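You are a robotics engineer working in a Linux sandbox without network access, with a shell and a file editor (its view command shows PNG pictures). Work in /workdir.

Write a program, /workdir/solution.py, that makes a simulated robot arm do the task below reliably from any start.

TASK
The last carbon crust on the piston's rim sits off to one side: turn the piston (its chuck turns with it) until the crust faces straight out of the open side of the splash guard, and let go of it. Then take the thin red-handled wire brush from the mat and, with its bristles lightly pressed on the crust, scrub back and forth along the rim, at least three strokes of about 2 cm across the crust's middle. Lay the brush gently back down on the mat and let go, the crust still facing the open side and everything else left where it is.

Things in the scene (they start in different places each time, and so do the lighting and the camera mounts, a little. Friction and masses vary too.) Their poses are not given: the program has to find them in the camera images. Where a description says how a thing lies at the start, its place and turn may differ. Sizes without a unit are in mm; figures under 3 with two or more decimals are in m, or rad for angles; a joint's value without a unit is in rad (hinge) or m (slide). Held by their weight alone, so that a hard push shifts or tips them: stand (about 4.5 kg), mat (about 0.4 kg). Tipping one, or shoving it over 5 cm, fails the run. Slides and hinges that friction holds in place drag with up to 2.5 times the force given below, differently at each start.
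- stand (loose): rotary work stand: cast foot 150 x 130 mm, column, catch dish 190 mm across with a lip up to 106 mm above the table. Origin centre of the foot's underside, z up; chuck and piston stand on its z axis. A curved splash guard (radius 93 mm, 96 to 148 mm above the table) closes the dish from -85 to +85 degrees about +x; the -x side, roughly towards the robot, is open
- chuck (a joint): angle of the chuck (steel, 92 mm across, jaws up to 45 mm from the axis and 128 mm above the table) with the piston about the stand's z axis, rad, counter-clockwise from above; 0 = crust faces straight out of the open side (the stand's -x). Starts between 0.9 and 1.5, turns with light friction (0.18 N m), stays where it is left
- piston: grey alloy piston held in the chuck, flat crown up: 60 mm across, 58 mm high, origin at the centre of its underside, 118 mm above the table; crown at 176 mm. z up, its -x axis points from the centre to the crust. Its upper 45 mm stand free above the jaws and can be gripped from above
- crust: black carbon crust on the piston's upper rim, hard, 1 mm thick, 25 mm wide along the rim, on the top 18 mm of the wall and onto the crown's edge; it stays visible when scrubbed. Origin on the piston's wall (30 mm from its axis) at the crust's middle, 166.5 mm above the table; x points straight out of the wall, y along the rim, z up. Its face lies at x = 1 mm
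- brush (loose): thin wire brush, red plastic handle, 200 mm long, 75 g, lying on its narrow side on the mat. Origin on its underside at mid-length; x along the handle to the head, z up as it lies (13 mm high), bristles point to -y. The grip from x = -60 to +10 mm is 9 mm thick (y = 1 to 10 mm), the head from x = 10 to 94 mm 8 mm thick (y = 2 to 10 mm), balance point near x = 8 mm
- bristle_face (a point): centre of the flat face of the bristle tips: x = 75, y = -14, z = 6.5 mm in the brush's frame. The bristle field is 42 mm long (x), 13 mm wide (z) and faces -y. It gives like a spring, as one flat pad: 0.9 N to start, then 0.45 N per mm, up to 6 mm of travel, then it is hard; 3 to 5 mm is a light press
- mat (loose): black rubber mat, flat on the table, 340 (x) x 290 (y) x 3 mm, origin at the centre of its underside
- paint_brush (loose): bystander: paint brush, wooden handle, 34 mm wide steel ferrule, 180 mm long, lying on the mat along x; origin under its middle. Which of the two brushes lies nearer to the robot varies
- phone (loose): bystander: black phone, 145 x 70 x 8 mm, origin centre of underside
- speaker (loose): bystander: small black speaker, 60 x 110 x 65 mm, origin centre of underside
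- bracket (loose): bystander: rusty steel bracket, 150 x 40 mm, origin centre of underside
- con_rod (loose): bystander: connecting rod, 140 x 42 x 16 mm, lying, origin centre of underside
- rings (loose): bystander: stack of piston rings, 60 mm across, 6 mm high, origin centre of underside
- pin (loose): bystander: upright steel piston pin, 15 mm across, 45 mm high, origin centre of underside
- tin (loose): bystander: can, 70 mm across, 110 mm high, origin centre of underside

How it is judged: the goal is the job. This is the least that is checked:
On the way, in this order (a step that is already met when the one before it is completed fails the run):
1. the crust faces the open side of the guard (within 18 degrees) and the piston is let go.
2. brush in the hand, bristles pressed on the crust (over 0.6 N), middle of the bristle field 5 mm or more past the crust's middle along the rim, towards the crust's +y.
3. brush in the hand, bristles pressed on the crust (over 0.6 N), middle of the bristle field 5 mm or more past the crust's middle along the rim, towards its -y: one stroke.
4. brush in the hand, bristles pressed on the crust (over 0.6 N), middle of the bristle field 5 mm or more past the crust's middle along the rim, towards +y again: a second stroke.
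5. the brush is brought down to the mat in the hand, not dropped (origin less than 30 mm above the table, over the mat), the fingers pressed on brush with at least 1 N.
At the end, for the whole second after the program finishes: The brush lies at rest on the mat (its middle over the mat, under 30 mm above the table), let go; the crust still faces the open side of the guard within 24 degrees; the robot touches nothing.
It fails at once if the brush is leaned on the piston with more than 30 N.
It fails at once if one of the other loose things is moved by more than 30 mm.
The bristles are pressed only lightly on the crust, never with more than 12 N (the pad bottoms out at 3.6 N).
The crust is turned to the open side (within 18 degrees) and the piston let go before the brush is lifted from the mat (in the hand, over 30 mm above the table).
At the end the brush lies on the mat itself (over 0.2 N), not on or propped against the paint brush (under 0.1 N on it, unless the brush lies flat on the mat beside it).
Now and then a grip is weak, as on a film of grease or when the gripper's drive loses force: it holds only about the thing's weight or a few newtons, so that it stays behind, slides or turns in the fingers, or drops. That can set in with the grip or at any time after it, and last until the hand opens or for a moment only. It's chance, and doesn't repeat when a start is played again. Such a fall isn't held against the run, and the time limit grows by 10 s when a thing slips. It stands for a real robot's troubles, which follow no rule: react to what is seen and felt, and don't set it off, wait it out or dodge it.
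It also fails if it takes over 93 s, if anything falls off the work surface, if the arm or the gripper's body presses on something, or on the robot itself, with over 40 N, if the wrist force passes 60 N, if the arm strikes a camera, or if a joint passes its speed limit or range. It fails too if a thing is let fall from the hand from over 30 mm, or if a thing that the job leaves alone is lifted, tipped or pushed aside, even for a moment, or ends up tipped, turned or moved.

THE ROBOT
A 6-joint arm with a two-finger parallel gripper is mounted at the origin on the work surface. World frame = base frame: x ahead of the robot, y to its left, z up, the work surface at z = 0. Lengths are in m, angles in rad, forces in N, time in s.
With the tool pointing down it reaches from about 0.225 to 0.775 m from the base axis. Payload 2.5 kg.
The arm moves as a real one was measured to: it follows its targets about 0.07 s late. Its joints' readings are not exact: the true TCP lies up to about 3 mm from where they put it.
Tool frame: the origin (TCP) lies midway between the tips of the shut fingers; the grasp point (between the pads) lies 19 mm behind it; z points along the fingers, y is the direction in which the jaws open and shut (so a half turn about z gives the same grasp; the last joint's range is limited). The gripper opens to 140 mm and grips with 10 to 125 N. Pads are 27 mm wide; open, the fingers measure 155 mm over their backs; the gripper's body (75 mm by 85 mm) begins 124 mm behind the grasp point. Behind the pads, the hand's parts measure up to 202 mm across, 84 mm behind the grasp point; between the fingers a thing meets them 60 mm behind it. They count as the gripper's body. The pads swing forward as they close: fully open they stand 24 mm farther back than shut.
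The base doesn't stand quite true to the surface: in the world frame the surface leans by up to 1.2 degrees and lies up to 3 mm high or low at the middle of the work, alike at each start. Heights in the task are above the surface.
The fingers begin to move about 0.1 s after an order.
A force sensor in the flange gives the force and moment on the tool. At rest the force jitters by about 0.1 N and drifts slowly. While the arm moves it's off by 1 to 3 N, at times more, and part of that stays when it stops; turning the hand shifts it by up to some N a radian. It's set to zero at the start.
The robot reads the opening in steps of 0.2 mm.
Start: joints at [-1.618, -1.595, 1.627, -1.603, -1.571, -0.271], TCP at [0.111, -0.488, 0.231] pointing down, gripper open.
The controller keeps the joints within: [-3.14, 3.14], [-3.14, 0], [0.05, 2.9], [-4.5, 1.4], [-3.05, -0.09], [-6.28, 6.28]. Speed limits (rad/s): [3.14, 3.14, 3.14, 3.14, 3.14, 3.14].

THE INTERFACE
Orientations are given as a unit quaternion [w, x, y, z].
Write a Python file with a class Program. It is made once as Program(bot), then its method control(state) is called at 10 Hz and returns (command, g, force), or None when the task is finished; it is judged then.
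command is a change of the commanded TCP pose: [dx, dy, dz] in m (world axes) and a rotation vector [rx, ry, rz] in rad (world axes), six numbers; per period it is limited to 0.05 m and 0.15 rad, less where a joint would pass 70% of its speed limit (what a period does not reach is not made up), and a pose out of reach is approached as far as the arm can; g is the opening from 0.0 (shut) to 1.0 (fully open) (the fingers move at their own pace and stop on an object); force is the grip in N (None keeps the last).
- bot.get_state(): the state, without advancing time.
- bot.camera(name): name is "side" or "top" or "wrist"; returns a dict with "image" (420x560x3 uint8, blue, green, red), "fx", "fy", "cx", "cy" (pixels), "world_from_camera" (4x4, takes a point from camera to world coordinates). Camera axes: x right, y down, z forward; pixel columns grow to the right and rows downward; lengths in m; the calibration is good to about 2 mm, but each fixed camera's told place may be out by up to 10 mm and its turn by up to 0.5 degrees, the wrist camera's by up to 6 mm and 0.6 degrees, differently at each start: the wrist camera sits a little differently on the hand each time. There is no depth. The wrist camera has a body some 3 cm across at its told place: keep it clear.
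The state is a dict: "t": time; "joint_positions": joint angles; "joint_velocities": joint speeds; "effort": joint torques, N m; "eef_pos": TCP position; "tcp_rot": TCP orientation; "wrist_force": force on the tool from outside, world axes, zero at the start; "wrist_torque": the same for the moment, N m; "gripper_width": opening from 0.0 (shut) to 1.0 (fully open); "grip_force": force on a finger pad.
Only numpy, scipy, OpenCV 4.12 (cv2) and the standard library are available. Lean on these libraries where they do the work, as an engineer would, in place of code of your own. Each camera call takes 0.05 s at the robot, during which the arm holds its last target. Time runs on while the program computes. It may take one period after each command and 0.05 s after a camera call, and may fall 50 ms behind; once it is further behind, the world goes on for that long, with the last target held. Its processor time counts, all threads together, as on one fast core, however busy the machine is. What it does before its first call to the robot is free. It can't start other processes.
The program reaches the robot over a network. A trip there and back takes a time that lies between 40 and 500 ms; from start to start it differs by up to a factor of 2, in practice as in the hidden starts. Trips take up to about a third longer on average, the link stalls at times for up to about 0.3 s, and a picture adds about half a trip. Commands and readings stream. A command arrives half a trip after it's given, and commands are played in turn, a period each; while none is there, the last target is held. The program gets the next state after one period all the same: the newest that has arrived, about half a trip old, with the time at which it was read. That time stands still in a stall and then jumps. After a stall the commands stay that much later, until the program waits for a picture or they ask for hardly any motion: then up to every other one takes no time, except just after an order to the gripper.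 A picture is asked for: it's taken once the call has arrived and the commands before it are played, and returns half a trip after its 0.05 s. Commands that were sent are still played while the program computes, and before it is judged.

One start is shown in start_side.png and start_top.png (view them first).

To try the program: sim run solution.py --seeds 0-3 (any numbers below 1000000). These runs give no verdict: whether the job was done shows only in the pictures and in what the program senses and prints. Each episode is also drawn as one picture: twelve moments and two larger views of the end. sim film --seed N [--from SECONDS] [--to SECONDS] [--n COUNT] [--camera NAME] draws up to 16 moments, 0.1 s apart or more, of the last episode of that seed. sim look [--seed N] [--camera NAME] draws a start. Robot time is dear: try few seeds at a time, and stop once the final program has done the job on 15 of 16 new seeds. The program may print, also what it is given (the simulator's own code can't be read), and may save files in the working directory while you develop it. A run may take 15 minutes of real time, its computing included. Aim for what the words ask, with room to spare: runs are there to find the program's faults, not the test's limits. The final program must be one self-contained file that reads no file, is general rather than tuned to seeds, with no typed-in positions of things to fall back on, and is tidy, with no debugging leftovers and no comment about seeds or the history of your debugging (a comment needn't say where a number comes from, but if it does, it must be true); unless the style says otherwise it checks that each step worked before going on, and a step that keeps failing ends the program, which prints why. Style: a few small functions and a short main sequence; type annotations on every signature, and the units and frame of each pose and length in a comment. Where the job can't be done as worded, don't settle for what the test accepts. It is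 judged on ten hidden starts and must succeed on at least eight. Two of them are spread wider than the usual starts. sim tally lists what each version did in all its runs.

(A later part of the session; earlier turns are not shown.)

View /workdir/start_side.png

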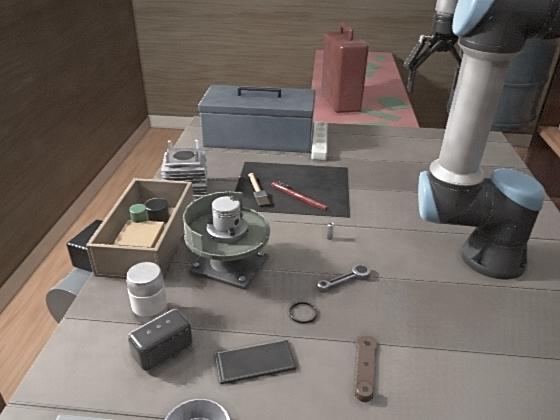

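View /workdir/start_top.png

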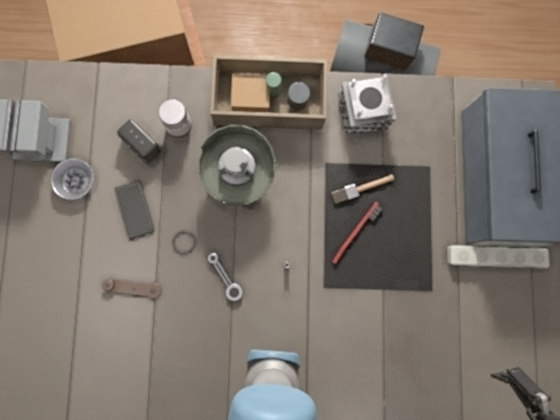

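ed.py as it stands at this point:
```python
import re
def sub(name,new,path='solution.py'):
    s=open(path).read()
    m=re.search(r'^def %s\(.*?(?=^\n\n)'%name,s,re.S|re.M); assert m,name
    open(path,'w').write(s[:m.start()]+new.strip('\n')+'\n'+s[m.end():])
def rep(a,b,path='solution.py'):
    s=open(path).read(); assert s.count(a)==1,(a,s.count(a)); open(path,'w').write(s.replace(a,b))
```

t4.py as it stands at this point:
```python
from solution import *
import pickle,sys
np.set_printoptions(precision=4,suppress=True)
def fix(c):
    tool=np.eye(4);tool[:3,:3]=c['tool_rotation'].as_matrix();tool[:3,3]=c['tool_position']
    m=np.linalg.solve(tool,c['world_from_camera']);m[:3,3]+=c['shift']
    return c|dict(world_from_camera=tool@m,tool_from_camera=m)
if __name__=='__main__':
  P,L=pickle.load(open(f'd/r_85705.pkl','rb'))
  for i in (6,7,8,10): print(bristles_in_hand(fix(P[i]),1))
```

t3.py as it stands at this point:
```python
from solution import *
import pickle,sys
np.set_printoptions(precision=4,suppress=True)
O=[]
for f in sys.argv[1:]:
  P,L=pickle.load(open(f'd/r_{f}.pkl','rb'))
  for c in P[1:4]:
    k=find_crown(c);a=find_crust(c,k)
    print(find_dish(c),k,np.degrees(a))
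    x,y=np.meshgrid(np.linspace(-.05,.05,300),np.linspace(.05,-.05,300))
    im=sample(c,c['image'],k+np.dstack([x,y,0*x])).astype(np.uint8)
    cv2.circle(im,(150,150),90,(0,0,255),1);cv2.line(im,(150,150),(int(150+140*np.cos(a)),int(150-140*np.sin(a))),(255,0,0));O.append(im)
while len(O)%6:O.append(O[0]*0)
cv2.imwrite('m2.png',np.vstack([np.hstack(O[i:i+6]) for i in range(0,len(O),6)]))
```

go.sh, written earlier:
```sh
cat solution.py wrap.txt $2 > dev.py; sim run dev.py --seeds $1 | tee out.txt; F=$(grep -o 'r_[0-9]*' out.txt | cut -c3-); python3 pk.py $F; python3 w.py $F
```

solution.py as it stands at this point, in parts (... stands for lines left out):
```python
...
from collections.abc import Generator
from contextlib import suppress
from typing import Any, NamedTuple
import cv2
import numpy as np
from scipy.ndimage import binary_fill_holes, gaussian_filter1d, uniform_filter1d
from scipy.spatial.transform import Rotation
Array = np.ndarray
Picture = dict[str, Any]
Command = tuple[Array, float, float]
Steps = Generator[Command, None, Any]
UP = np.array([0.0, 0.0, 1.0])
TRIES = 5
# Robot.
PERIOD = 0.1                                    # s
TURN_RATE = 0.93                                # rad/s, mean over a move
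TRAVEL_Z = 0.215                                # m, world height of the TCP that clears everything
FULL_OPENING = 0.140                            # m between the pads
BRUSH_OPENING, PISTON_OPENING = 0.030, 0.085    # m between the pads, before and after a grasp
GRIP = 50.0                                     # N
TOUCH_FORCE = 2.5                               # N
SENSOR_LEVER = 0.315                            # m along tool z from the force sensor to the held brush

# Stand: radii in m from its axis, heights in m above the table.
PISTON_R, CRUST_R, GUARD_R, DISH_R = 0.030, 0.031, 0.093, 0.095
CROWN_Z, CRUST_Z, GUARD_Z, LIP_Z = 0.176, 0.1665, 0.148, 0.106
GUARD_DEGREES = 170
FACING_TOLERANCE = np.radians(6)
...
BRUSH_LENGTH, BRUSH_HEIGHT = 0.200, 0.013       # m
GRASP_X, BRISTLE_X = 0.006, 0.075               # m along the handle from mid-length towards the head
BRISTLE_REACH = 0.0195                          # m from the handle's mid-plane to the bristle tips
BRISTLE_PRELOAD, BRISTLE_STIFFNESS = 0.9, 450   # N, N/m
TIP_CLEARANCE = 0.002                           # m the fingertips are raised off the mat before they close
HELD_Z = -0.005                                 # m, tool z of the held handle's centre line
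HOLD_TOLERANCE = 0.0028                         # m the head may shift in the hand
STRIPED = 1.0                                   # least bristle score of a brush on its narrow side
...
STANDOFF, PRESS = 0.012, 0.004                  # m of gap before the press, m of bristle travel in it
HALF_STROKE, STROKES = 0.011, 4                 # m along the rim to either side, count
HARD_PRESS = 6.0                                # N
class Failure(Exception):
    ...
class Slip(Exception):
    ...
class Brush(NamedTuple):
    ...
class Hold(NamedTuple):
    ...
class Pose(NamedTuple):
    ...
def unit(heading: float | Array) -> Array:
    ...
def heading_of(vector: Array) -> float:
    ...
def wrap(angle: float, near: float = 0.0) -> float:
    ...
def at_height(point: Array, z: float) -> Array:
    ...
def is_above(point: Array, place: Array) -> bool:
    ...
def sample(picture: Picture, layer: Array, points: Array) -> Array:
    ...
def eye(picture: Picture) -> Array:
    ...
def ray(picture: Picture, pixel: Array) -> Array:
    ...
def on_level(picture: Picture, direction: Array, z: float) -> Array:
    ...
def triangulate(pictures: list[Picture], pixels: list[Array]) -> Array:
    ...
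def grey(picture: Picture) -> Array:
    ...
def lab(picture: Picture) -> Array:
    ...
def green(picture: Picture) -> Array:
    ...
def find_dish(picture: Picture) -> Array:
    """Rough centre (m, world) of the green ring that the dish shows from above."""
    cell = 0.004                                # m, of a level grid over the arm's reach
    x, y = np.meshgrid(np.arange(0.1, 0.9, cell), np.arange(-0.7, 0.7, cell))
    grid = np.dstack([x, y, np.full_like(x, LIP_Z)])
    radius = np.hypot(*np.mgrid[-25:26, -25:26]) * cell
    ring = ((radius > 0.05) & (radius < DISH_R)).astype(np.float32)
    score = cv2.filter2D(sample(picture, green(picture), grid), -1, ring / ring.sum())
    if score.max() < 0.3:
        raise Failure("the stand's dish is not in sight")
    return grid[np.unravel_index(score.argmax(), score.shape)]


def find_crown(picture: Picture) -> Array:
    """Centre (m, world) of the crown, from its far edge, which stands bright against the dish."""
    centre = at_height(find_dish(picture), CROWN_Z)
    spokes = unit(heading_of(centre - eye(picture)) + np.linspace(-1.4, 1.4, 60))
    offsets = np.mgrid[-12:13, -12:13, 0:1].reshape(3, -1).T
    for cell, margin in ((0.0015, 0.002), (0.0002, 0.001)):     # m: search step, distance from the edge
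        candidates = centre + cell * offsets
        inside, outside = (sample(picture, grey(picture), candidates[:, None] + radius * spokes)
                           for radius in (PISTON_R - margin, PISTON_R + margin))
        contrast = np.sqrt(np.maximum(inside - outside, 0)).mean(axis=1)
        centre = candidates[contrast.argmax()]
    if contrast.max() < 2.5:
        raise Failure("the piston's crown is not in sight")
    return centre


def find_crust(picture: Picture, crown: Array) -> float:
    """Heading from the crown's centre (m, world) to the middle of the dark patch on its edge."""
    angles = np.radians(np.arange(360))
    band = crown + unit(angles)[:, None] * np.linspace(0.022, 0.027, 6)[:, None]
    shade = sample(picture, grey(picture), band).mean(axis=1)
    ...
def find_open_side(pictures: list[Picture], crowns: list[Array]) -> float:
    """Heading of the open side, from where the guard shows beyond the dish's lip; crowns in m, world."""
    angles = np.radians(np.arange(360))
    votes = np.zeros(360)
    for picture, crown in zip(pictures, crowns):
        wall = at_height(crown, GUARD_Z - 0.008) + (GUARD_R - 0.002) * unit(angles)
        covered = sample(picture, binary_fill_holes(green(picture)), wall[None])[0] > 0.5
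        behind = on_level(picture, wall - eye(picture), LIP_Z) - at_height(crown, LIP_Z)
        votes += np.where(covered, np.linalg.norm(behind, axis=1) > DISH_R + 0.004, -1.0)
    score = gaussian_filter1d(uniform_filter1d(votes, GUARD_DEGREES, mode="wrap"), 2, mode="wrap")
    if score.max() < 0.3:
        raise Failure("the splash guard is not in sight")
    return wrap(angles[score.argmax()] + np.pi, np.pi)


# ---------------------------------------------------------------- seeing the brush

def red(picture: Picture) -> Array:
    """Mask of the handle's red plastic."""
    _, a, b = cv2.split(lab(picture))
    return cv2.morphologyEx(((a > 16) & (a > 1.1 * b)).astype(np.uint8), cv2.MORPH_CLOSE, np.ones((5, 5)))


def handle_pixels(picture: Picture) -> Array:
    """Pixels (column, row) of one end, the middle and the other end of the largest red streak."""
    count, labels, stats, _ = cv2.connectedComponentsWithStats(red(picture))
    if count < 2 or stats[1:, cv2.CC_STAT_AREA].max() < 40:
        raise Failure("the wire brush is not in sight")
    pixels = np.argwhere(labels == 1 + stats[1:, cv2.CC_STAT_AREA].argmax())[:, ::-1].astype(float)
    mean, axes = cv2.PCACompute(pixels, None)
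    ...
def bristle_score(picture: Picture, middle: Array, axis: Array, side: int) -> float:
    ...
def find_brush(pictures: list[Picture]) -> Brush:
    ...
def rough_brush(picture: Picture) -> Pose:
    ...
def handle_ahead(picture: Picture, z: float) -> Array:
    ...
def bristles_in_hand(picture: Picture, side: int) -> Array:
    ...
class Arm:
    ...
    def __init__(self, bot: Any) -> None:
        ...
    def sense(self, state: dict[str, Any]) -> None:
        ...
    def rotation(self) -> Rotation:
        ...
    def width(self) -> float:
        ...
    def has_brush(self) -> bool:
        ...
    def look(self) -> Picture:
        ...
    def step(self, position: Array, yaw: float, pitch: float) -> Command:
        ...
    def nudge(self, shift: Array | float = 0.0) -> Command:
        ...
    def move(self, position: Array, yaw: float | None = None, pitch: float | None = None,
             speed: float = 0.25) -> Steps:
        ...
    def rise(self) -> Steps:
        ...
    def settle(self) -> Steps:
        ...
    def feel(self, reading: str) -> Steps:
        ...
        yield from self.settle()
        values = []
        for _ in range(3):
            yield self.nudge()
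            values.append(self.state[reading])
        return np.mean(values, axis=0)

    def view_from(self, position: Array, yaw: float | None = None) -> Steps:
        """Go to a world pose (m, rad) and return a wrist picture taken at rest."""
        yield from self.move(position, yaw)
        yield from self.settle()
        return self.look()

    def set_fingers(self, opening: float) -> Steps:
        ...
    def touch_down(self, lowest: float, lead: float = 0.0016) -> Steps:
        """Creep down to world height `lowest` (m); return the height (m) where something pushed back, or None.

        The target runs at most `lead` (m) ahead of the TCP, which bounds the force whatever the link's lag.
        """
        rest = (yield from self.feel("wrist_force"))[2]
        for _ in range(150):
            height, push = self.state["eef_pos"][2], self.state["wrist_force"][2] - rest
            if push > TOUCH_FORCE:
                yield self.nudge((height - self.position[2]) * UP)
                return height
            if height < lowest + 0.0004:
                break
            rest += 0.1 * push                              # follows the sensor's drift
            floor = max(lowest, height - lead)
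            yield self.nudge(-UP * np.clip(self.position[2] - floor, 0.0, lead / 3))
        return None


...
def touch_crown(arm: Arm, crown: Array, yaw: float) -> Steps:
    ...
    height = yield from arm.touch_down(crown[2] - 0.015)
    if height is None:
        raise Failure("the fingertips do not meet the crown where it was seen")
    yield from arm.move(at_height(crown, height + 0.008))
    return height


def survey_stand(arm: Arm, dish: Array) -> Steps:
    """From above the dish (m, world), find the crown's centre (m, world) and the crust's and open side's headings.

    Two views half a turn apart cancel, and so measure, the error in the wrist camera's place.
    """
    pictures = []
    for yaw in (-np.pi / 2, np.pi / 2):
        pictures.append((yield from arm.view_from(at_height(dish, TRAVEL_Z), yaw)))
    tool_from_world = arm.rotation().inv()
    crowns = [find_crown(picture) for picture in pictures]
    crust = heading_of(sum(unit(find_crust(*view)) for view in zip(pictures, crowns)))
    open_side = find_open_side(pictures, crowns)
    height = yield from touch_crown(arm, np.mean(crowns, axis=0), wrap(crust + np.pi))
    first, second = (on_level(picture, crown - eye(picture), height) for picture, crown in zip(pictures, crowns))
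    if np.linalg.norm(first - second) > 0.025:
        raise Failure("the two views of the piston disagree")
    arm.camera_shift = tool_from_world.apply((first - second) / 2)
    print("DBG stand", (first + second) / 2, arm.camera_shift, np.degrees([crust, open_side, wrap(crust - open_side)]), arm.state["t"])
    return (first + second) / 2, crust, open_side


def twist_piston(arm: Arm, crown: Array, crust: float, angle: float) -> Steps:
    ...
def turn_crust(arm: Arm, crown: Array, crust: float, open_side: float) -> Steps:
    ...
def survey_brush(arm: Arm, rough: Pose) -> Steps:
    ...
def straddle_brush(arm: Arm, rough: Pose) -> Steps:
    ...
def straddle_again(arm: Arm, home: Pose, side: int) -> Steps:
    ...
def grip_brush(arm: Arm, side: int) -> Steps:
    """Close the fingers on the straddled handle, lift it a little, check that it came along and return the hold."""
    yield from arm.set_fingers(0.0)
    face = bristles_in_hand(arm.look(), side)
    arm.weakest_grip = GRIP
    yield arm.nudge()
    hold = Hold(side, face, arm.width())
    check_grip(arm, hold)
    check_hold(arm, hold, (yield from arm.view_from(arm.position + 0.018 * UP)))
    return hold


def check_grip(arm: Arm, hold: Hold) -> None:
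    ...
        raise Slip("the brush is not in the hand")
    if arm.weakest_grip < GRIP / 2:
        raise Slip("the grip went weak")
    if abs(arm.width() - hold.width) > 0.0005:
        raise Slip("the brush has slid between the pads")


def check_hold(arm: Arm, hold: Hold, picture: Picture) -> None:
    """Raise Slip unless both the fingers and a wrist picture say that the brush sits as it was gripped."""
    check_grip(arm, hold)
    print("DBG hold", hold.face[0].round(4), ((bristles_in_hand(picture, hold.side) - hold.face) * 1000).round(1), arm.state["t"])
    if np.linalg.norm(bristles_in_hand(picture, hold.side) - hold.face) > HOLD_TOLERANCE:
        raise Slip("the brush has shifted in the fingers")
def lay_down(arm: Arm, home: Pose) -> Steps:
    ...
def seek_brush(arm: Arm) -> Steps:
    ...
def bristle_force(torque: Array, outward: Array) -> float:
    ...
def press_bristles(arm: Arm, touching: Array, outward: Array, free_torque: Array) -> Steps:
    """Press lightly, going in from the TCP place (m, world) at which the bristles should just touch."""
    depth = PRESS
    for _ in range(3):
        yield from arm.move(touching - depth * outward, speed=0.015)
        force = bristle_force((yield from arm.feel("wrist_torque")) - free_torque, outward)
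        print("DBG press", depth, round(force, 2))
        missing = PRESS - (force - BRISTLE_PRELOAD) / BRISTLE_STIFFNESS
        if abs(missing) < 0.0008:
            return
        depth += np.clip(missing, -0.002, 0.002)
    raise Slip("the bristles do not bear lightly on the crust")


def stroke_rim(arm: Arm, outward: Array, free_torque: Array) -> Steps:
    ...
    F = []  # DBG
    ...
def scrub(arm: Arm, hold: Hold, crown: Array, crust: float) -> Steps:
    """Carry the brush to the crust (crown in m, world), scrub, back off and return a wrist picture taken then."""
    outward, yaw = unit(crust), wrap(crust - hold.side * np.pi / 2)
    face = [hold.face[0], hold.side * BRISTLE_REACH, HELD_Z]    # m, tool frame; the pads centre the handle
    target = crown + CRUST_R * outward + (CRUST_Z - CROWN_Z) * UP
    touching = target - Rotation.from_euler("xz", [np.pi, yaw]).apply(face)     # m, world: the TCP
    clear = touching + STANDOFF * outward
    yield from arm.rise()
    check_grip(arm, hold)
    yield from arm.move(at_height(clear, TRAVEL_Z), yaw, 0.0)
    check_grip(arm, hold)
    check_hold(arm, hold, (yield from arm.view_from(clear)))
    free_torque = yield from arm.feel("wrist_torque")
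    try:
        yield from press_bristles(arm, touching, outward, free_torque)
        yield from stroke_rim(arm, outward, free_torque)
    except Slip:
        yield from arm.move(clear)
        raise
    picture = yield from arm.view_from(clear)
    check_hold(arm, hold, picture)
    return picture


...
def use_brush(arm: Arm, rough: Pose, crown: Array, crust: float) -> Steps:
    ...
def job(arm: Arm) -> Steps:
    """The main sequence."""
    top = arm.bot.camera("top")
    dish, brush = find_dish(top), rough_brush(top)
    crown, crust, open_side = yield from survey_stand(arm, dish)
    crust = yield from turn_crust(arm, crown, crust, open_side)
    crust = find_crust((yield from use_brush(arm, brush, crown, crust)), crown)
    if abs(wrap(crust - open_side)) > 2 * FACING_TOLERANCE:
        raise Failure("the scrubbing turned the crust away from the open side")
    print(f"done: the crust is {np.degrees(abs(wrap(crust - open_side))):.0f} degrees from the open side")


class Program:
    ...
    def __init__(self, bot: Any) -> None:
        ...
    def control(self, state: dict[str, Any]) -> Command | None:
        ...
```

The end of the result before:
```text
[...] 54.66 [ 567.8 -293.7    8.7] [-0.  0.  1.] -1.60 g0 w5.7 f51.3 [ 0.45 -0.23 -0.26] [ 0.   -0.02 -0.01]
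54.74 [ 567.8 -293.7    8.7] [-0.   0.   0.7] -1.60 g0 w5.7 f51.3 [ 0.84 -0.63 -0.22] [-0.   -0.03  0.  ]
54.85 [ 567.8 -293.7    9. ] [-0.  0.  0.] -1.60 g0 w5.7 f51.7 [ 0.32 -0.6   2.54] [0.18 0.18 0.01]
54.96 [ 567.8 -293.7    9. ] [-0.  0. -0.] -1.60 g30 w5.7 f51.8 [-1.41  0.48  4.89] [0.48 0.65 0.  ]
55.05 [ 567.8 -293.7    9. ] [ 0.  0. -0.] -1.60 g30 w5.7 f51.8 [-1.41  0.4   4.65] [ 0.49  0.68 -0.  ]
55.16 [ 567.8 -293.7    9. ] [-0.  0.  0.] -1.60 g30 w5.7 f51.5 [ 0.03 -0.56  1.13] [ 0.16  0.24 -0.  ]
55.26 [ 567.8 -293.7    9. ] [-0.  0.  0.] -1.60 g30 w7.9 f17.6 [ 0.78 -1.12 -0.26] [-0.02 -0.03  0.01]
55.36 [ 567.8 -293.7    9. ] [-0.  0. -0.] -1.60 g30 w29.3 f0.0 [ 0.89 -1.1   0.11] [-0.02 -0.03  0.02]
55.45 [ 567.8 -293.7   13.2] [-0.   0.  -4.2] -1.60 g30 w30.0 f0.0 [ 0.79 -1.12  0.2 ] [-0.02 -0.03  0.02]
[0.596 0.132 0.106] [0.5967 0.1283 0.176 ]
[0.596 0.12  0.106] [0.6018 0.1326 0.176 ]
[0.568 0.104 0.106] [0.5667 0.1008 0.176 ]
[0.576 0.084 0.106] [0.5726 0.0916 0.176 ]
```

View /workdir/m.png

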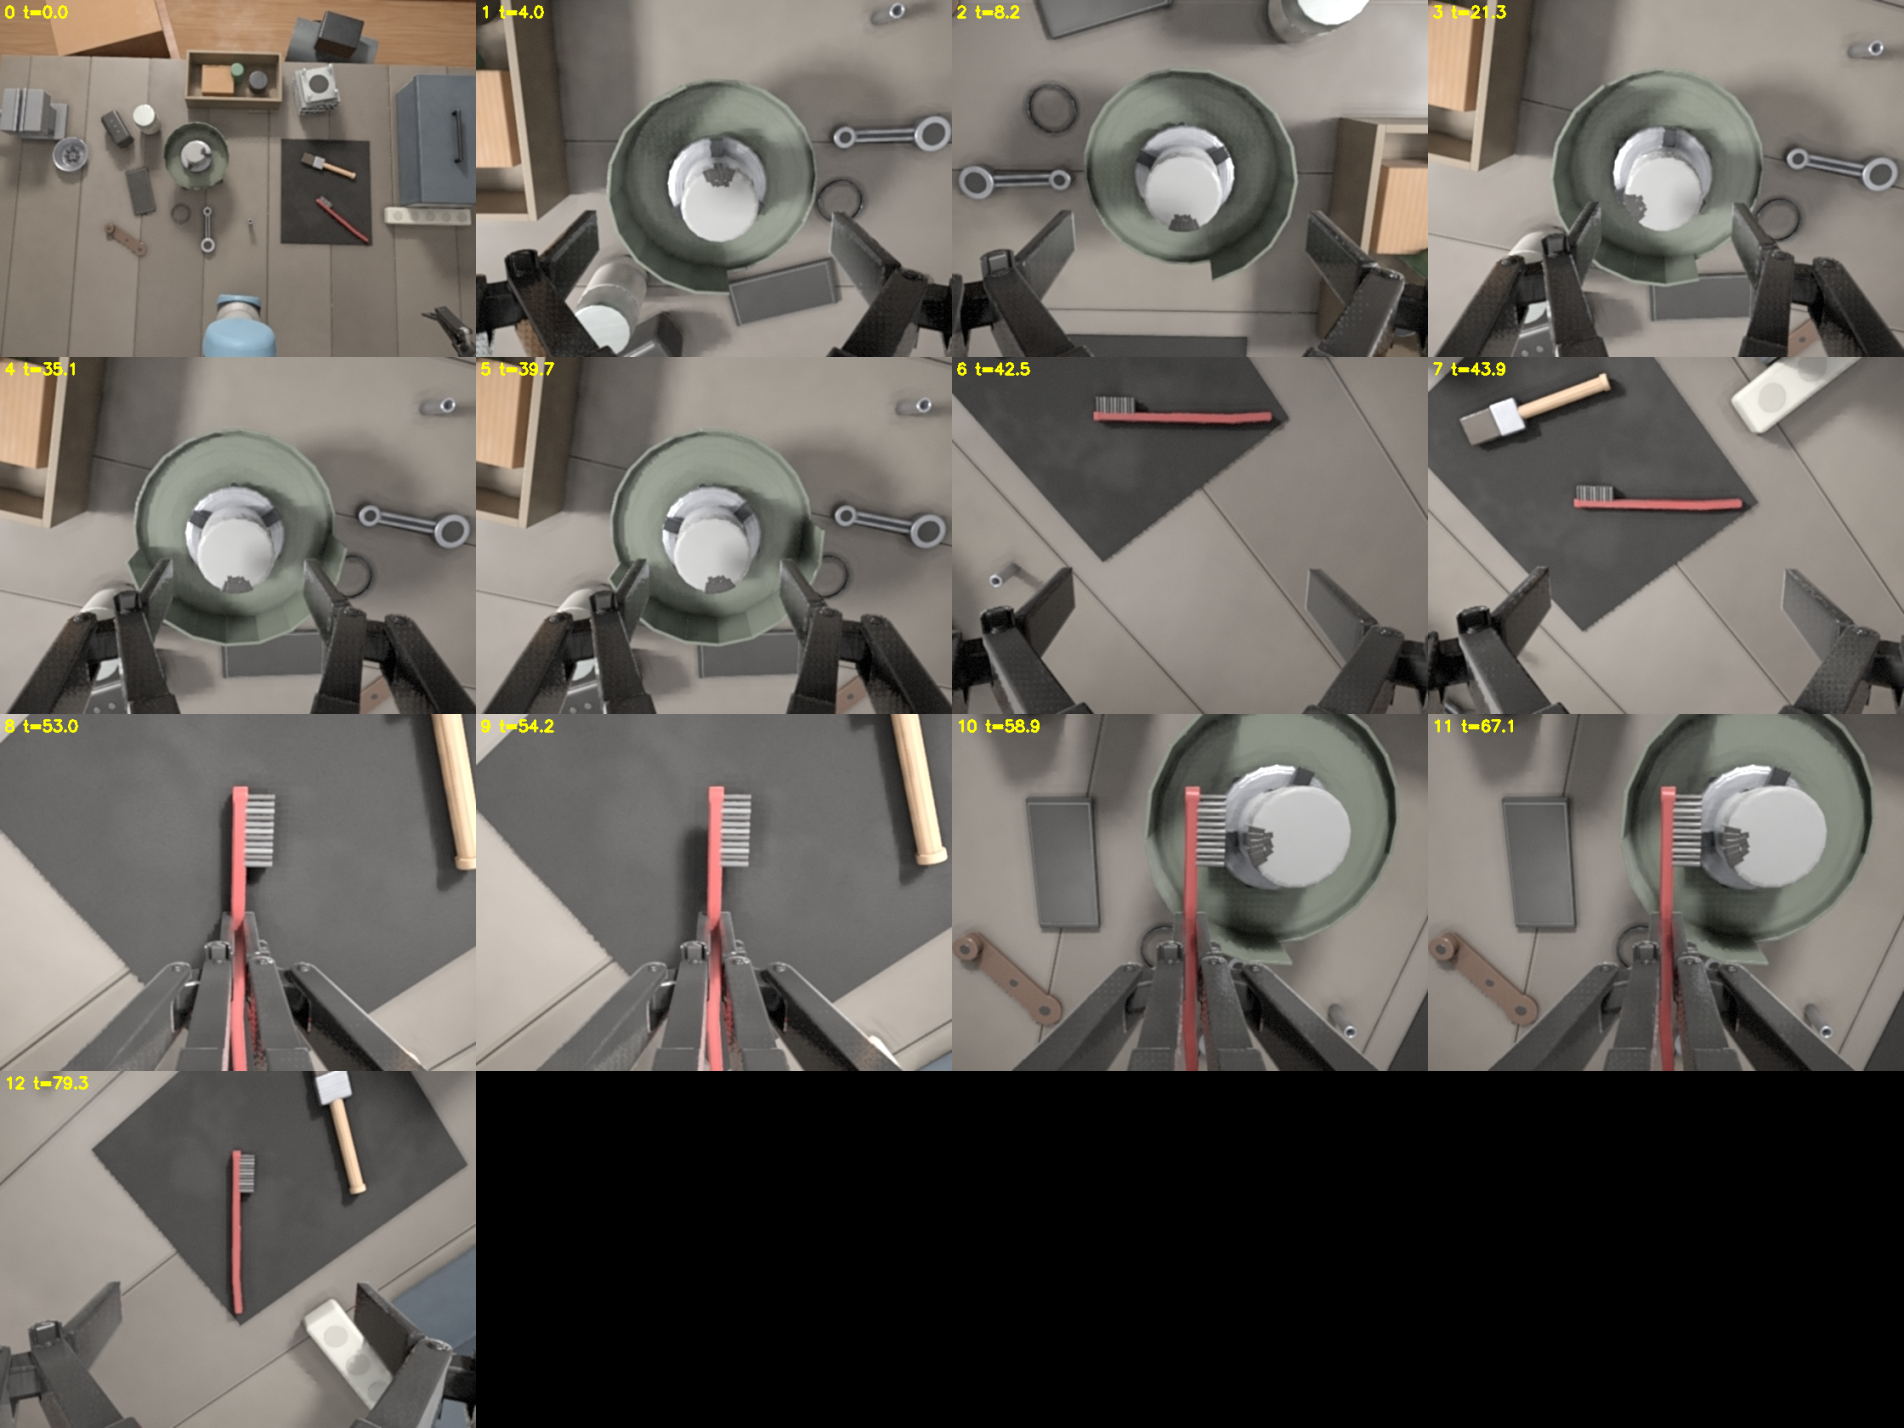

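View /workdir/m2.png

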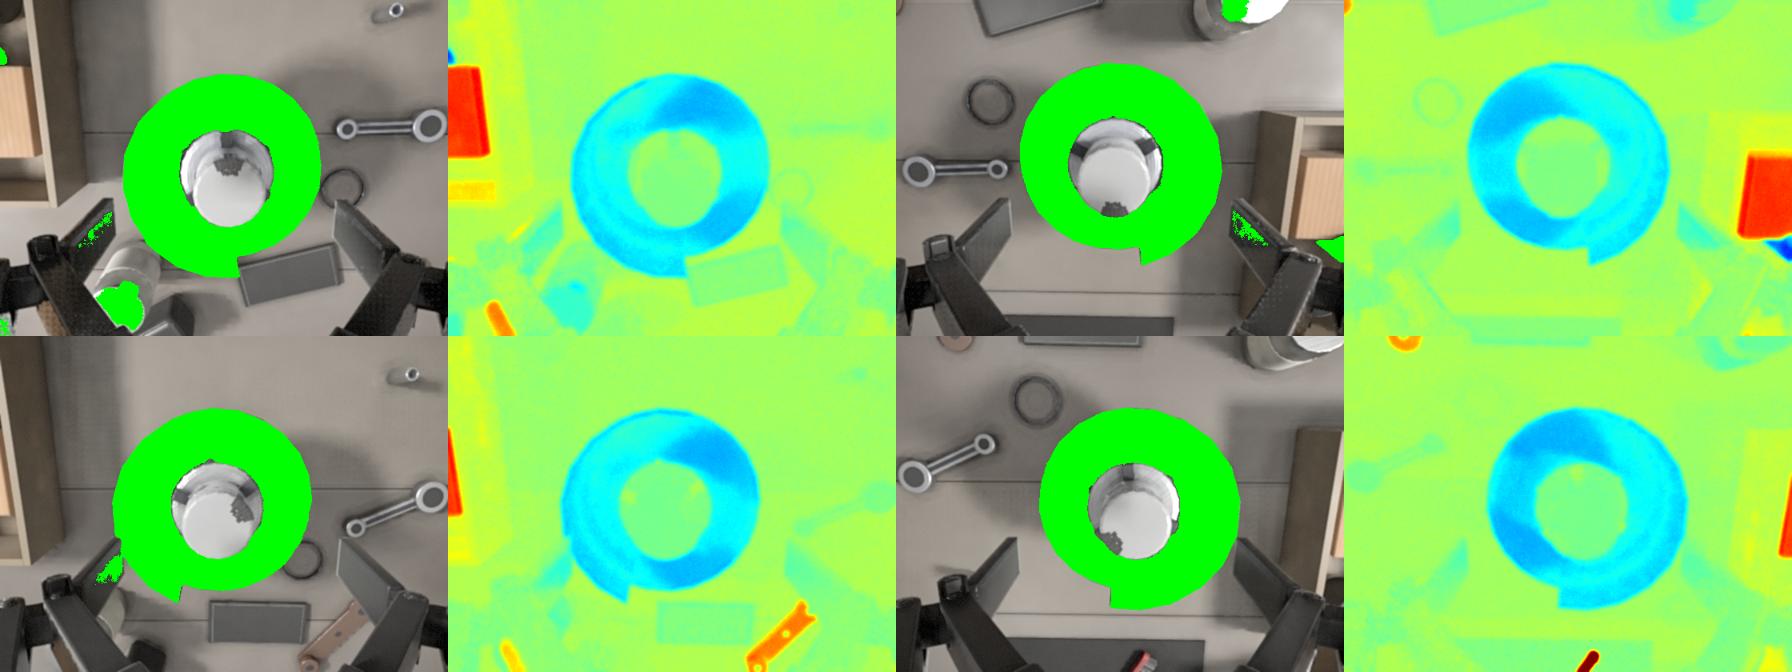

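```bash
cd /workdir; python3 - <<'E'
from ed import *
sub('find_crown','''
def find_crown(picture: Picture) -> Array:
    """Centre (m, world) of the crown, from its far edge against the dish: first by colour, then by brightness."""
    centre = at_height(find_dish(picture), CROWN_Z)
    spokes = unit(heading_of(centre - eye(picture)) + np.linspace(-1.3, 1.3, 60))
    offsets = np.mgrid[-15:16, -15:16, 0:1].reshape(3, -1).T
    for layer, cell, margin in ((lab(picture)[..., 1], 0.0015, 0.002), (grey(picture), 0.00015, 0.001)):
        candidates = centre + cell * offsets    # cell: m of search step; margin: m to either side of the edge
        inside, outside = (sample(picture, layer, candidates[:, None] + radius * spokes)
                           for radius in (PISTON_R - margin, PISTON_R + margin))
        contrast = np.sqrt(np.maximum(inside - outside, 0)).mean(axis=1)
        centre = candidates[contrast.argmax()]
    if contrast.max() < 2.5:
        raise Failure("the piston's crown is not in sight")
    return centre
''')
sub('survey_stand','''
def view_stand(arm: Arm, dish: Array) -> Steps:
    """From above the dish (m, world), take two views half a turn apart that agree with each other.

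    Returns the pictures, the crown's centre (m, world) in each, and the crust's and the open side's headings.
    """
    for degrees in ((-90, 90), (130, -50), (-130, 50)):
        pictures = []
        for yaw in np.radians(degrees):
            pictures.append((yield from arm.view_from(at_height(dish, TRAVEL_Z), yaw)))
        try:
            crowns = [find_crown(picture) for picture in pictures]
            first, second = map(find_crust, pictures, crowns)
            if abs(wrap(first - second)) > 2 * FACING_TOLERANCE or not is_above(*crowns):
                raise Failure("the two views of the piston disagree")
            return pictures, crowns, (first + wrap(second, first)) / 2, find_open_side(pictures, crowns)
        except Failure as failure:
            print(f"looking again: {failure}")
    raise Failure("the piston and the guard cannot be made out")


def survey_stand(arm: Arm, dish: Array) -> Steps:
    """Measure the stand near `dish` (m, world): the crown's centre (m, world), the crust's and open side's headings.

    The two opposite views cancel, and so measure, the error in the wrist camera's place.
    """
    pictures, crowns, crust, open_side = yield from view_stand(arm, dish)
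    tool_from_world = arm.rotation().inv()
    height = yield from touch_crown(arm, np.mean(crowns, axis=0), wrap(crust + np.pi))
    first, second = (on_level(picture, crown - eye(picture), height) for picture, crown in zip(pictures, crowns))
    arm.camera_shift = tool_from_world.apply((first - second) / 2)
    print("DBG stand", (first + second) / 2, arm.camera_shift, np.degrees([crust, open_side, wrap(crust - open_side)]), arm.state["t"])
    return (first + second) / 2, crust, open_side
''')
s=open('solution.py').read()
i=s.index('    def feel('); j=s.index('    def view_from')
s=s[:i]+'''    def feel(self) -> Steps:
        """Come to rest and return the mean wrist force (N) and torque (N m), in world axes."""
        yield from self.settle()
        readings = []
        for _ in range(3):
            yield self.nudge()
            readings.append([self.state["wrist_force"], self.state["wrist_torque"]])
        return np.mean(readings, axis=0)

'''+s[j:]
open('solution.py','w').write(s)
rep('''        rest = (yield from self.feel("wrist_force"))[2]
''','''        free_force, free_torque = yield from self.feel()
''')
rep('''[2] - rest
            if push > TOUCH_FORCE:''','''[2] - free_force[2]
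            twisted = np.linalg.norm(self.state["wrist_torque"] - free_torque) > TOUCH_TORQUE
            if push > (TOUCH_FORCE if twisted else 3 * TOUCH_FORCE):''')
rep('rest += 0.1 * push                              #','free_force[2] += 0.1 * push                     #')
rep('TOUCH_FORCE = 2.5                               # N','TOUCH_FORCE, TOUCH_TORQUE = 2.0, 0.15           # N, N m: together they mean contact')
rep('(yield from arm.feel("wrist_torque")) -','(yield from arm.feel())[1] -')
rep('free_torque = yield from arm.feel("wrist_torque")','_, free_torque = yield from arm.feel()')
sub('check_hold','''
def check_head(hold: Hold, picture: Picture) -> None:
    """Raise Slip unless a wrist picture shows the brush's head where it was when gripped."""
    print("DBG hold", hold.face[0].round(4), ((bristles_in_hand(picture, hold.side) - hold.face) * 1000).round(1))
    if np.linalg.norm(bristles_in_hand(picture, hold.side) - hold.face) > HOLD_TOLERANCE:
        raise Slip("the brush has shifted in the fingers")
''')
rep('''    check_hold(arm, hold, (yield from arm.view_from(arm.position + 0.018 * UP)))
''','''    check_head(hold, (yield from arm.view_from(arm.position + 0.018 * UP)))
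    check_grip(arm, hold)
''')
rep('''    check_hold(arm, hold, (yield from arm.view_from(clear)))
''','''    check_head(hold, (yield from arm.view_from(clear)))
''')
rep('''arm.feel()
    try:''','''arm.feel()
    check_grip(arm, hold)
    try:''')
rep('check_hold(arm, hold, picture)','check_head(hold, picture)')
E
cat > t6.py <<'E'
from t4 import *
import glob,solution
def est(pics):
    k=[find_crown(c) for c in pics]; return np.array(k),np.degrees([*map(find_crust,pics,k),find_open_side(pics,k)])
for f in sorted(glob.glob('d/r_*.pkl')):
    P,L=pickle.load(open(f,'rb')); k,a=est(P[1:3]); out=[]
    for g in ([.6]*3,[1.25]*3,[1.06,1,.94],[.94,1,1.06],[.98,1.025,.98],[1.02,.975,1.02]):
        Q=[c|{'image':np.clip(c['image']*np.array(g),0,255).astype(np.uint8)} for c in P[:3]]
        try:
            k2,a2=est(Q[1:]); out.append('%.1f/%.0f/%.0f/%.0f'%(abs(k2-k).max()*1e3,abs(a2-a).max(),1e3*np.linalg.norm(find_dish(Q[0])-find_dish(P[0])),1e3*np.linalg.norm(rough_brush(Q[0])[0]-rough_brush(P[0])[0])))
        except Failure as e: out.append(str(e)[4:20])
    print(f[4:9],((k[0]-k[1])[:2]*1e3).round(1),a.round(),[np.median(lab(c)[...,1]).round(1).item().__round__(1) for c in P[:2]],*out)
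E
python3 t6.py; python3 t3.py 01836 94878 45242 23405 77440 70999 >/dev/null
```

View /workdir/m2.png

```text
01836 [2.1 6. ] [-90. -92. 192.] [1.8, 0.8] wire brush is no 0.5/1/0/1 0.5/1/9/1 0.6/1/0/0 piston's crown i stand's dish is 
23405 [2.1 4.5] [-132. -131.  170.] [2.0, 0.4] wire brush is no 0.1/0/0/1 0.1/10/4/0 0.1/0/4/1 piston's crown i stand's dish is 
42025 [-3.7 -9.5] [-139. -136.  171.] [1.6, 1.2] wire brush is no 0.1/0/0/0 0.4/0/4/1 0.1/0/4/0 piston's crown i stand's dish is 
45242 [-3.1  6.8] [-101. -100.  175.] [1.7, 0.5] wire brush is no 0.2/0/0/1 0.1/11/4/16 0.0/0/431/1 piston's crown i stand's dish is 
58769 [ 0.1 -3.8] [-129. -125.  164.] [1.8, 0.4] wire brush is no 0.3/1/0/0 0.1/16/0/15 0.2/0/6/1 piston's crown i stand's dish is 
70999 [8.6 6. ] [-129. -126.  165.] [1.5, 0.8] wire brush is no 0.3/1/0/0 0.1/1/8/22 0.0/1/4/0 piston's crown i stand's dish is 
77440 [-6.2  1.7] [-94. -95. 192.] [1.3, 0.9] wire brush is no 0.2/1/0/1 0.1/0/11/0 0.1/1/4/0 piston's crown i stand's dish is 
79870 [0.6 4.1] [-126. -124.  183.] [1.4, 0.7] wire brush is no 0.4/1/0/0 0.0/1/0/1 0.0/0/4/1 piston's crown i stand's dish is 
85705 [8.  6.8] [-101. -101.  199.] [1.6, 0.5] wire brush is no 0.3/0/0/1 0.2/19/6/1 0.0/0/0/1 piston's crown i stand's dish is 
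94878 [-5.9  9.2] [-146. -142.  161.] [1.7, 0.7] wire brush is no 0.1/1/0/1 0.1/2/0/1 0.1/0/0/1 piston's crown i stand's dish is 
98433 [-3.2  9.3] [-129. -126.  164.] [2.0, 1.3] wire brush is no 0.3/0/0/1 0.1/0/6/3 0.3/0/0/1 0.5/90/14/2 stand's dish is
```

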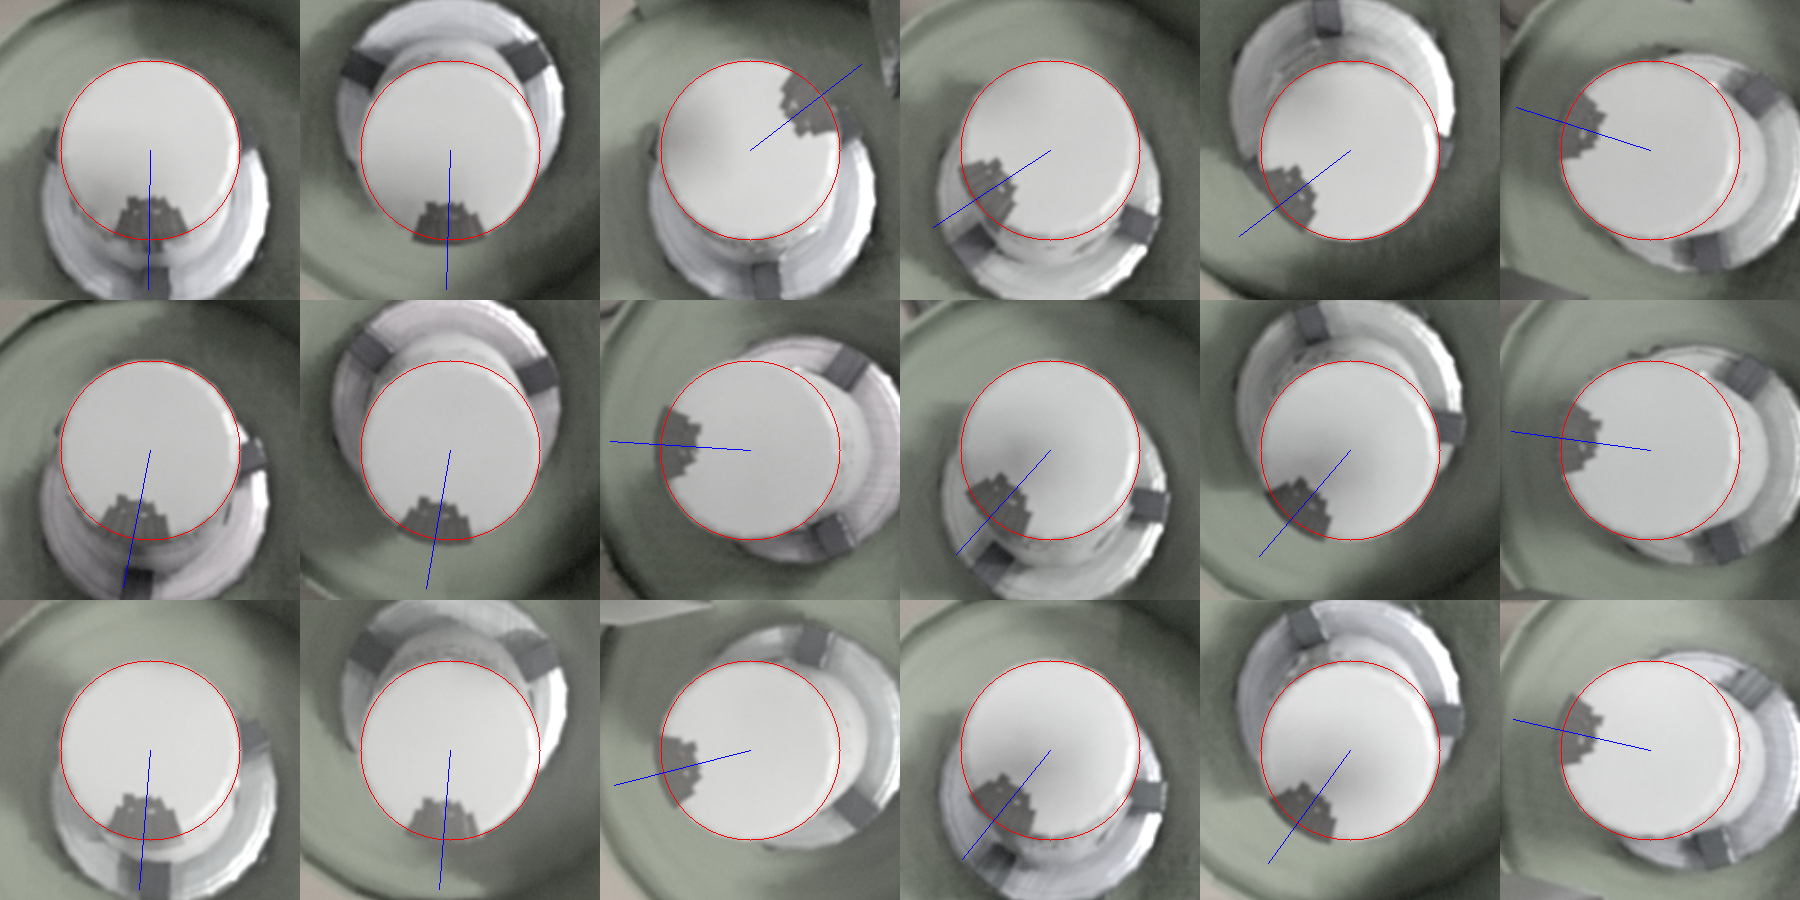

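```bash
cd /workdir; python3 - <<'E'
from ed import *
sub('green','''
def greenness(picture: Picture) -> Array:
    """How much greener (in a* units) each pixel is than most of the picture."""
    a = lab(picture)[..., 1]
    return np.median(a) - a
''')
rep('''sample(picture, green(picture), grid), -1, ring / ring.sum())
    if score.max() < 0.3:''','''sample(picture, greenness(picture).clip(0, 6), grid), -1, ring / ring.sum())
    if score.max() < 1.5:''')
rep('''        covered = sample(picture, binary_fill_holes(green(picture)), wall[None])[0] > 0.5
''','''        layer = greenness(picture)
        rings = np.array([crown + PISTON_R / 2 * unit(angles), at_height(crown, LIP_Z) + 0.8 * DISH_R * unit(angles)])
        metal, paint = np.median(sample(picture, layer, rings), axis=1)
        covered = sample(picture, binary_fill_holes(layer > metal + 0.35 * (paint - metal)), wall[None])[0] > 0.5
''')
sub('red','''
def red(picture: Picture) -> Array:
    """Mask of the handle's red plastic."""
    _, a, b = cv2.split(lab(picture))
    redness = np.where(a > 1.1 * b, a, 0)
    mask = redness > np.clip(0.45 * redness.max(), 9, 16)
    return cv2.morphologyEx(mask.astype(np.uint8), cv2.MORPH_CLOSE, np.ones((5, 5)))
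''')
E
python3 t6.py
cat > drop.txt <<'E'

import random
_P2=Program
class Program(_P2):
    """Test harness: lets go of the brush once, DELAY seconds after it was gripped."""
    def control(s,st):
        if not hasattr(s,'k'): s.k=0; s.delay=random.SystemRandom().choice(DELAYS); print('DROP after',s.delay)
        r=super().control(st)
        if s.arm.has_brush() or s.k>=s.delay*10: s.k+=1
        if r and s.delay*10<=s.k<s.delay*10+3: r=(r[0],0.1,r[2])
        return r
E
(cat drop.txt; echo "DELAYS=[2,3,4,7]") > dd.txt; sh go.sh 8,12,13,14 dd.txt 2>&1 | grep -v hold
```

```text
01836 [2.1 6. ] [-90. -92. 192.] [1.8, 0.8] 0.1/0/0/0 0.2/0/0/0 0.4/1/4/0 0.6/1/0/1 0.5/1/6/0 0.6/7/0/1
23405 [2.4 4.5] [-133. -131.  170.] [2.0, 0.4] 0.0/1/0/1 0.1/0/0/0 0.0/0/4/1 0.1/0/0/0 1.8/2/4/1 0.1/0/0/0
42025 [-3.7 -9.6] [-139. -136.  171.] [1.6, 1.2] 0.2/0/0/0 0.3/0/4/0 0.4/0/0/1 0.1/0/4/0 0.9/1/4/0 0.1/0/4/0
45242 [-3.1  6.8] [-101. -100.  175.] [1.7, 0.5] 0.1/0/0/1 0.2/0/0/1 0.1/0/0/0 0.0/0/6/1 0.7/2/4/0 0.1/0/6/1
58769 [ 0.3 -3.9] [-129. -125.  164.] [1.8, 0.4] 0.1/0/0/0 0.4/1/0/0 1.0/0/0/0 0.1/0/0/0 splash guard is  0.1/0/4/0
70999 [8.6 6. ] [-129. -126.  165.] [1.5, 0.8] 0.1/1/0/1 0.3/1/0/0 0.1/1/4/1 0.1/1/0/0 0.8/2/8/1 0.1/17/4/0
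77440 [-6.2  1.7] [-94. -95. 192.] [1.3, 0.9] 0.0/0/0/1 0.2/1/0/0 0.1/0/4/0 0.0/1/0/0 0.5/1/4/1 0.2/12/4/0
79870 [0.6 4.1] [-126. -124.  183.] [1.4, 0.7] 0.0/0/0/1 0.4/1/0/0 0.0/1/0/0 0.0/0/0/0 1.3/2/4/0 0.0/2/0/1
85705 [8.  6.8] [-101. -101.  199.] [1.6, 0.5] 0.2/0/0/0 0.3/0/0/0 0.0/0/0/0 0.0/1/0/0 splash guard is  0.0/2/0/0
94878 [-5.8  9.3] [-146. -142.  161.] [1.7, 0.7] 0.1/1/0/1 0.1/0/0/0 0.0/0/0/0 0.1/0/0/1 1.9/5/4/0 0.1/1/0/1
98433 [-3.2  9.3] [-129. -126.  164.] [2.0, 1.3] 0.0/0/0/0 0.3/0/4/0 0.3/1/0/1 0.3/0/4/0 1.5/1/4/1 0.3/0/4/1
seed 8: ran (51.5 s, 0.07 s of it while the program computed)
  peaks (forces smoothed over 0.04 s; joint_speed as a share of its limit): {'wrist_N': 18.2, 'joint_speed': 0.5}
  printed:
    DROP after 7
    DBG stand [0.5959 0.1252 0.1786] [0.0022 0.0011 0.    ] [-91. 192.  77.] 13.05
    DBG turned -3.5 18.55
    DBG brush [ 0.4859 -0.2548  0.0172] [ 0.422  -0.3331  0.0161] [ 0.36   -0.4132  0.0165] 0.20233207525134314 [-0.0009  0.0378  6.8729  0.0467]
    DBG surface 0.005243727257742938 0.016072330181944927
    DBG press 0.004 2.99
    gripping again: the bristles lost their light press on the crust
    DBG 40.0083 0.0 0.0
    DBG lies [0.1601 0.3609 0.0058] 73.6 44.4
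    stopped: the arm does not reach its target
    saved d/r_01836.pkl
seed 12: ran (51.58 s, 0.07 s of it while the program computed)
  peaks (forces smoothed over 0.04 s; joint_speed as a share of its limit): {'wrist_N': 17.14, 'joint_speed': 0.55}
  printed:
    DROP after 3
    DBG stand [0.4722 0.211  0.1771] [0.     0.0008 0.    ] [-131.25  167.     61.75] 13.4083
    DBG turned -1.0 18.825
    DBG brush [ 0.6203 -0.366   0.0223] [ 0.522  -0.3885  0.0198] [ 0.4227 -0.4085  0.0202] 0.20215498865170145 [7.0515 0.0419 0.029  0.4435]
    DBG surface 0.006369445537821719 0.019750224789647625
    gripping again: the brush is not in the hand
    DBG 40.3833 0.0 0.0
    DBG lies [-0.1351  0.1924  0.0046] 71.9 44.7083
    stopped: the arm does not reach its target
    saved d/r_67971.pkl
seed 13: ran (86.28 s, 0.07 s of it while the program computed)
  peaks (forces smoothed over 0.04 s; joint_speed as a share of its limit): {'wrist_N': 26.45, 'joint_speed': 0.46}
  printed:
    DROP after 2
    DBG stand [ 0.5876 -0.0093  0.1786] [ 0.0004 -0.0041 -0.    ] [-136.75  170.     53.25] 12.8667
    DBG turned -0.5 18.2667
    DBG brush [ 0.5644 -0.3798  0.0203] [ 0.4641 -0.3908  0.0177] [ 0.3632 -0.3994  0.018 ] 0.20214766860791875 [6.7851 0.0315 0.0169 0.0388]
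    DBG surface 0.005670662749549693 0.01761419636493349
    gripping again: the brush is not in the hand
    DBG 39.1417 0.0 0.0
    DBG lies [-0.0396  0.1835  0.0053] 66.2 40.7417
    DBG brush [ 0.4481 -0.1183  0.0173] [ 0.4178 -0.2143  0.0175] [ 0.3854 -0.3094  0.018 ] 0.20111879004659783 [ 5.1631 -0.0399  0.8857  0.4975]
    DBG surface 0.004808120784002442 0.01750503357328856
    DBG press 0.004 2.89
    DBG strokes [2.82 2.9 ]
    DBG lies [ 0.0011 -0.0001  0.0053] 0.8 84.4667
    done: the crust is 1 degrees from the open side
    saved d/r_43706.pkl
seed 14: ran (82.37 s, 0.07 s of it while the program computed)
  peaks (forces smoothed over 0.04 s; joint_speed as a share of its limit): {'wrist_N': 26.2, 'joint_speed': 0.46}
  printed:
    DROP after 3
    DBG stand [0.555  0.0096 0.1781] [ 0.0024 -0.0013  0.    ] [-93.75 194.    72.25] 12.4833
    DBG turned -1.0 17.8833
    DBG brush [ 0.6283 -0.1927  0.0183] [ 0.5566 -0.2633  0.0179] [ 0.483  -0.3322  0.017 ] 0.20137701960247012 [6.3476 0.0299 0.0585 0.1922]
    DBG surface 0.006520741710438989 0.017851441682784623
    gripping again: the brush is not in the hand
    DBG 37.5167 0.0 0.0
    DBG lies [-0.0838  0.0364  0.0045] 75.7 39.2333
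    DBG brush [ 0.4195 -0.146   0.0149] [ 0.4709 -0.2334  0.0137] [ 0.5201 -0.3218  0.0156] 0.2025493628559757 [ 6.7329 -0.0428  0.0159 -0.003 ]
    DBG surface 0.005426842204667187 0.013731595563402437
    DBG press 0.004 2.91
    DBG strokes [2.85 2.96]
    DBG lies [ 0.002  -0.0004  0.0045] 0.7 80.5917
    done: the crust is 2 degrees from the open side
    saved d/r_91760.pkl
seed 8 drawn, picture: /workdir/pics/film_20_8.png
seed 12 drawn, picture: /workdir/pics/film_20_12.png
seed 13 drawn, picture: /workdir/pics/film_20_13.png
seed 14 drawn, picture: /workdir/pics/film_20_14.png
4 run
01836 [[12.7, 14], [15.2, 13], [30.6, 17]]
67971 [[13.0, 15], [15.5, 14], [32.0, 15]]
43706 [[12.6, 13], [15.2, 12], [30.8, 15], [53.5, 27]]
91760 [[12.2, 13], [14.6, 16], [29.5, 16], [50.9, 27]]
01836
  t31.3 z8 (5.7, 51.3);  t39.6 z164 (13.8, 0.6);  t39.7 z164 (14.1, 0.0);
67971
  t32.8 z9 (5.7, 51.9);  t36.9 z215 (9.8, 0.0);  t37.0 z215 (14.1, 0.0);  t37.2 z215 (11.6, 0.0);  t37.3 z215 (0.0, 0.0);
43706
  t31.5 z8 (5.7, 51.7);  t34.5 z208 (11.6, 0.0);  t34.6 z214 (14.1, 0.0);  t34.8 z215 (6.1, 0.0);  t34.9 z215 (0.0, 0.0);  t54.3 z7 (5.7, 51.1);
91760
  t30.2 z9 (5.7, 52.1);  t34.1 z215 (13.8, 0.0);  t34.2 z215 (14.1, 0.0);  t34.5 z215 (0.0, 0.0);  t51.7 z8 (5.7, 51.7);
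```

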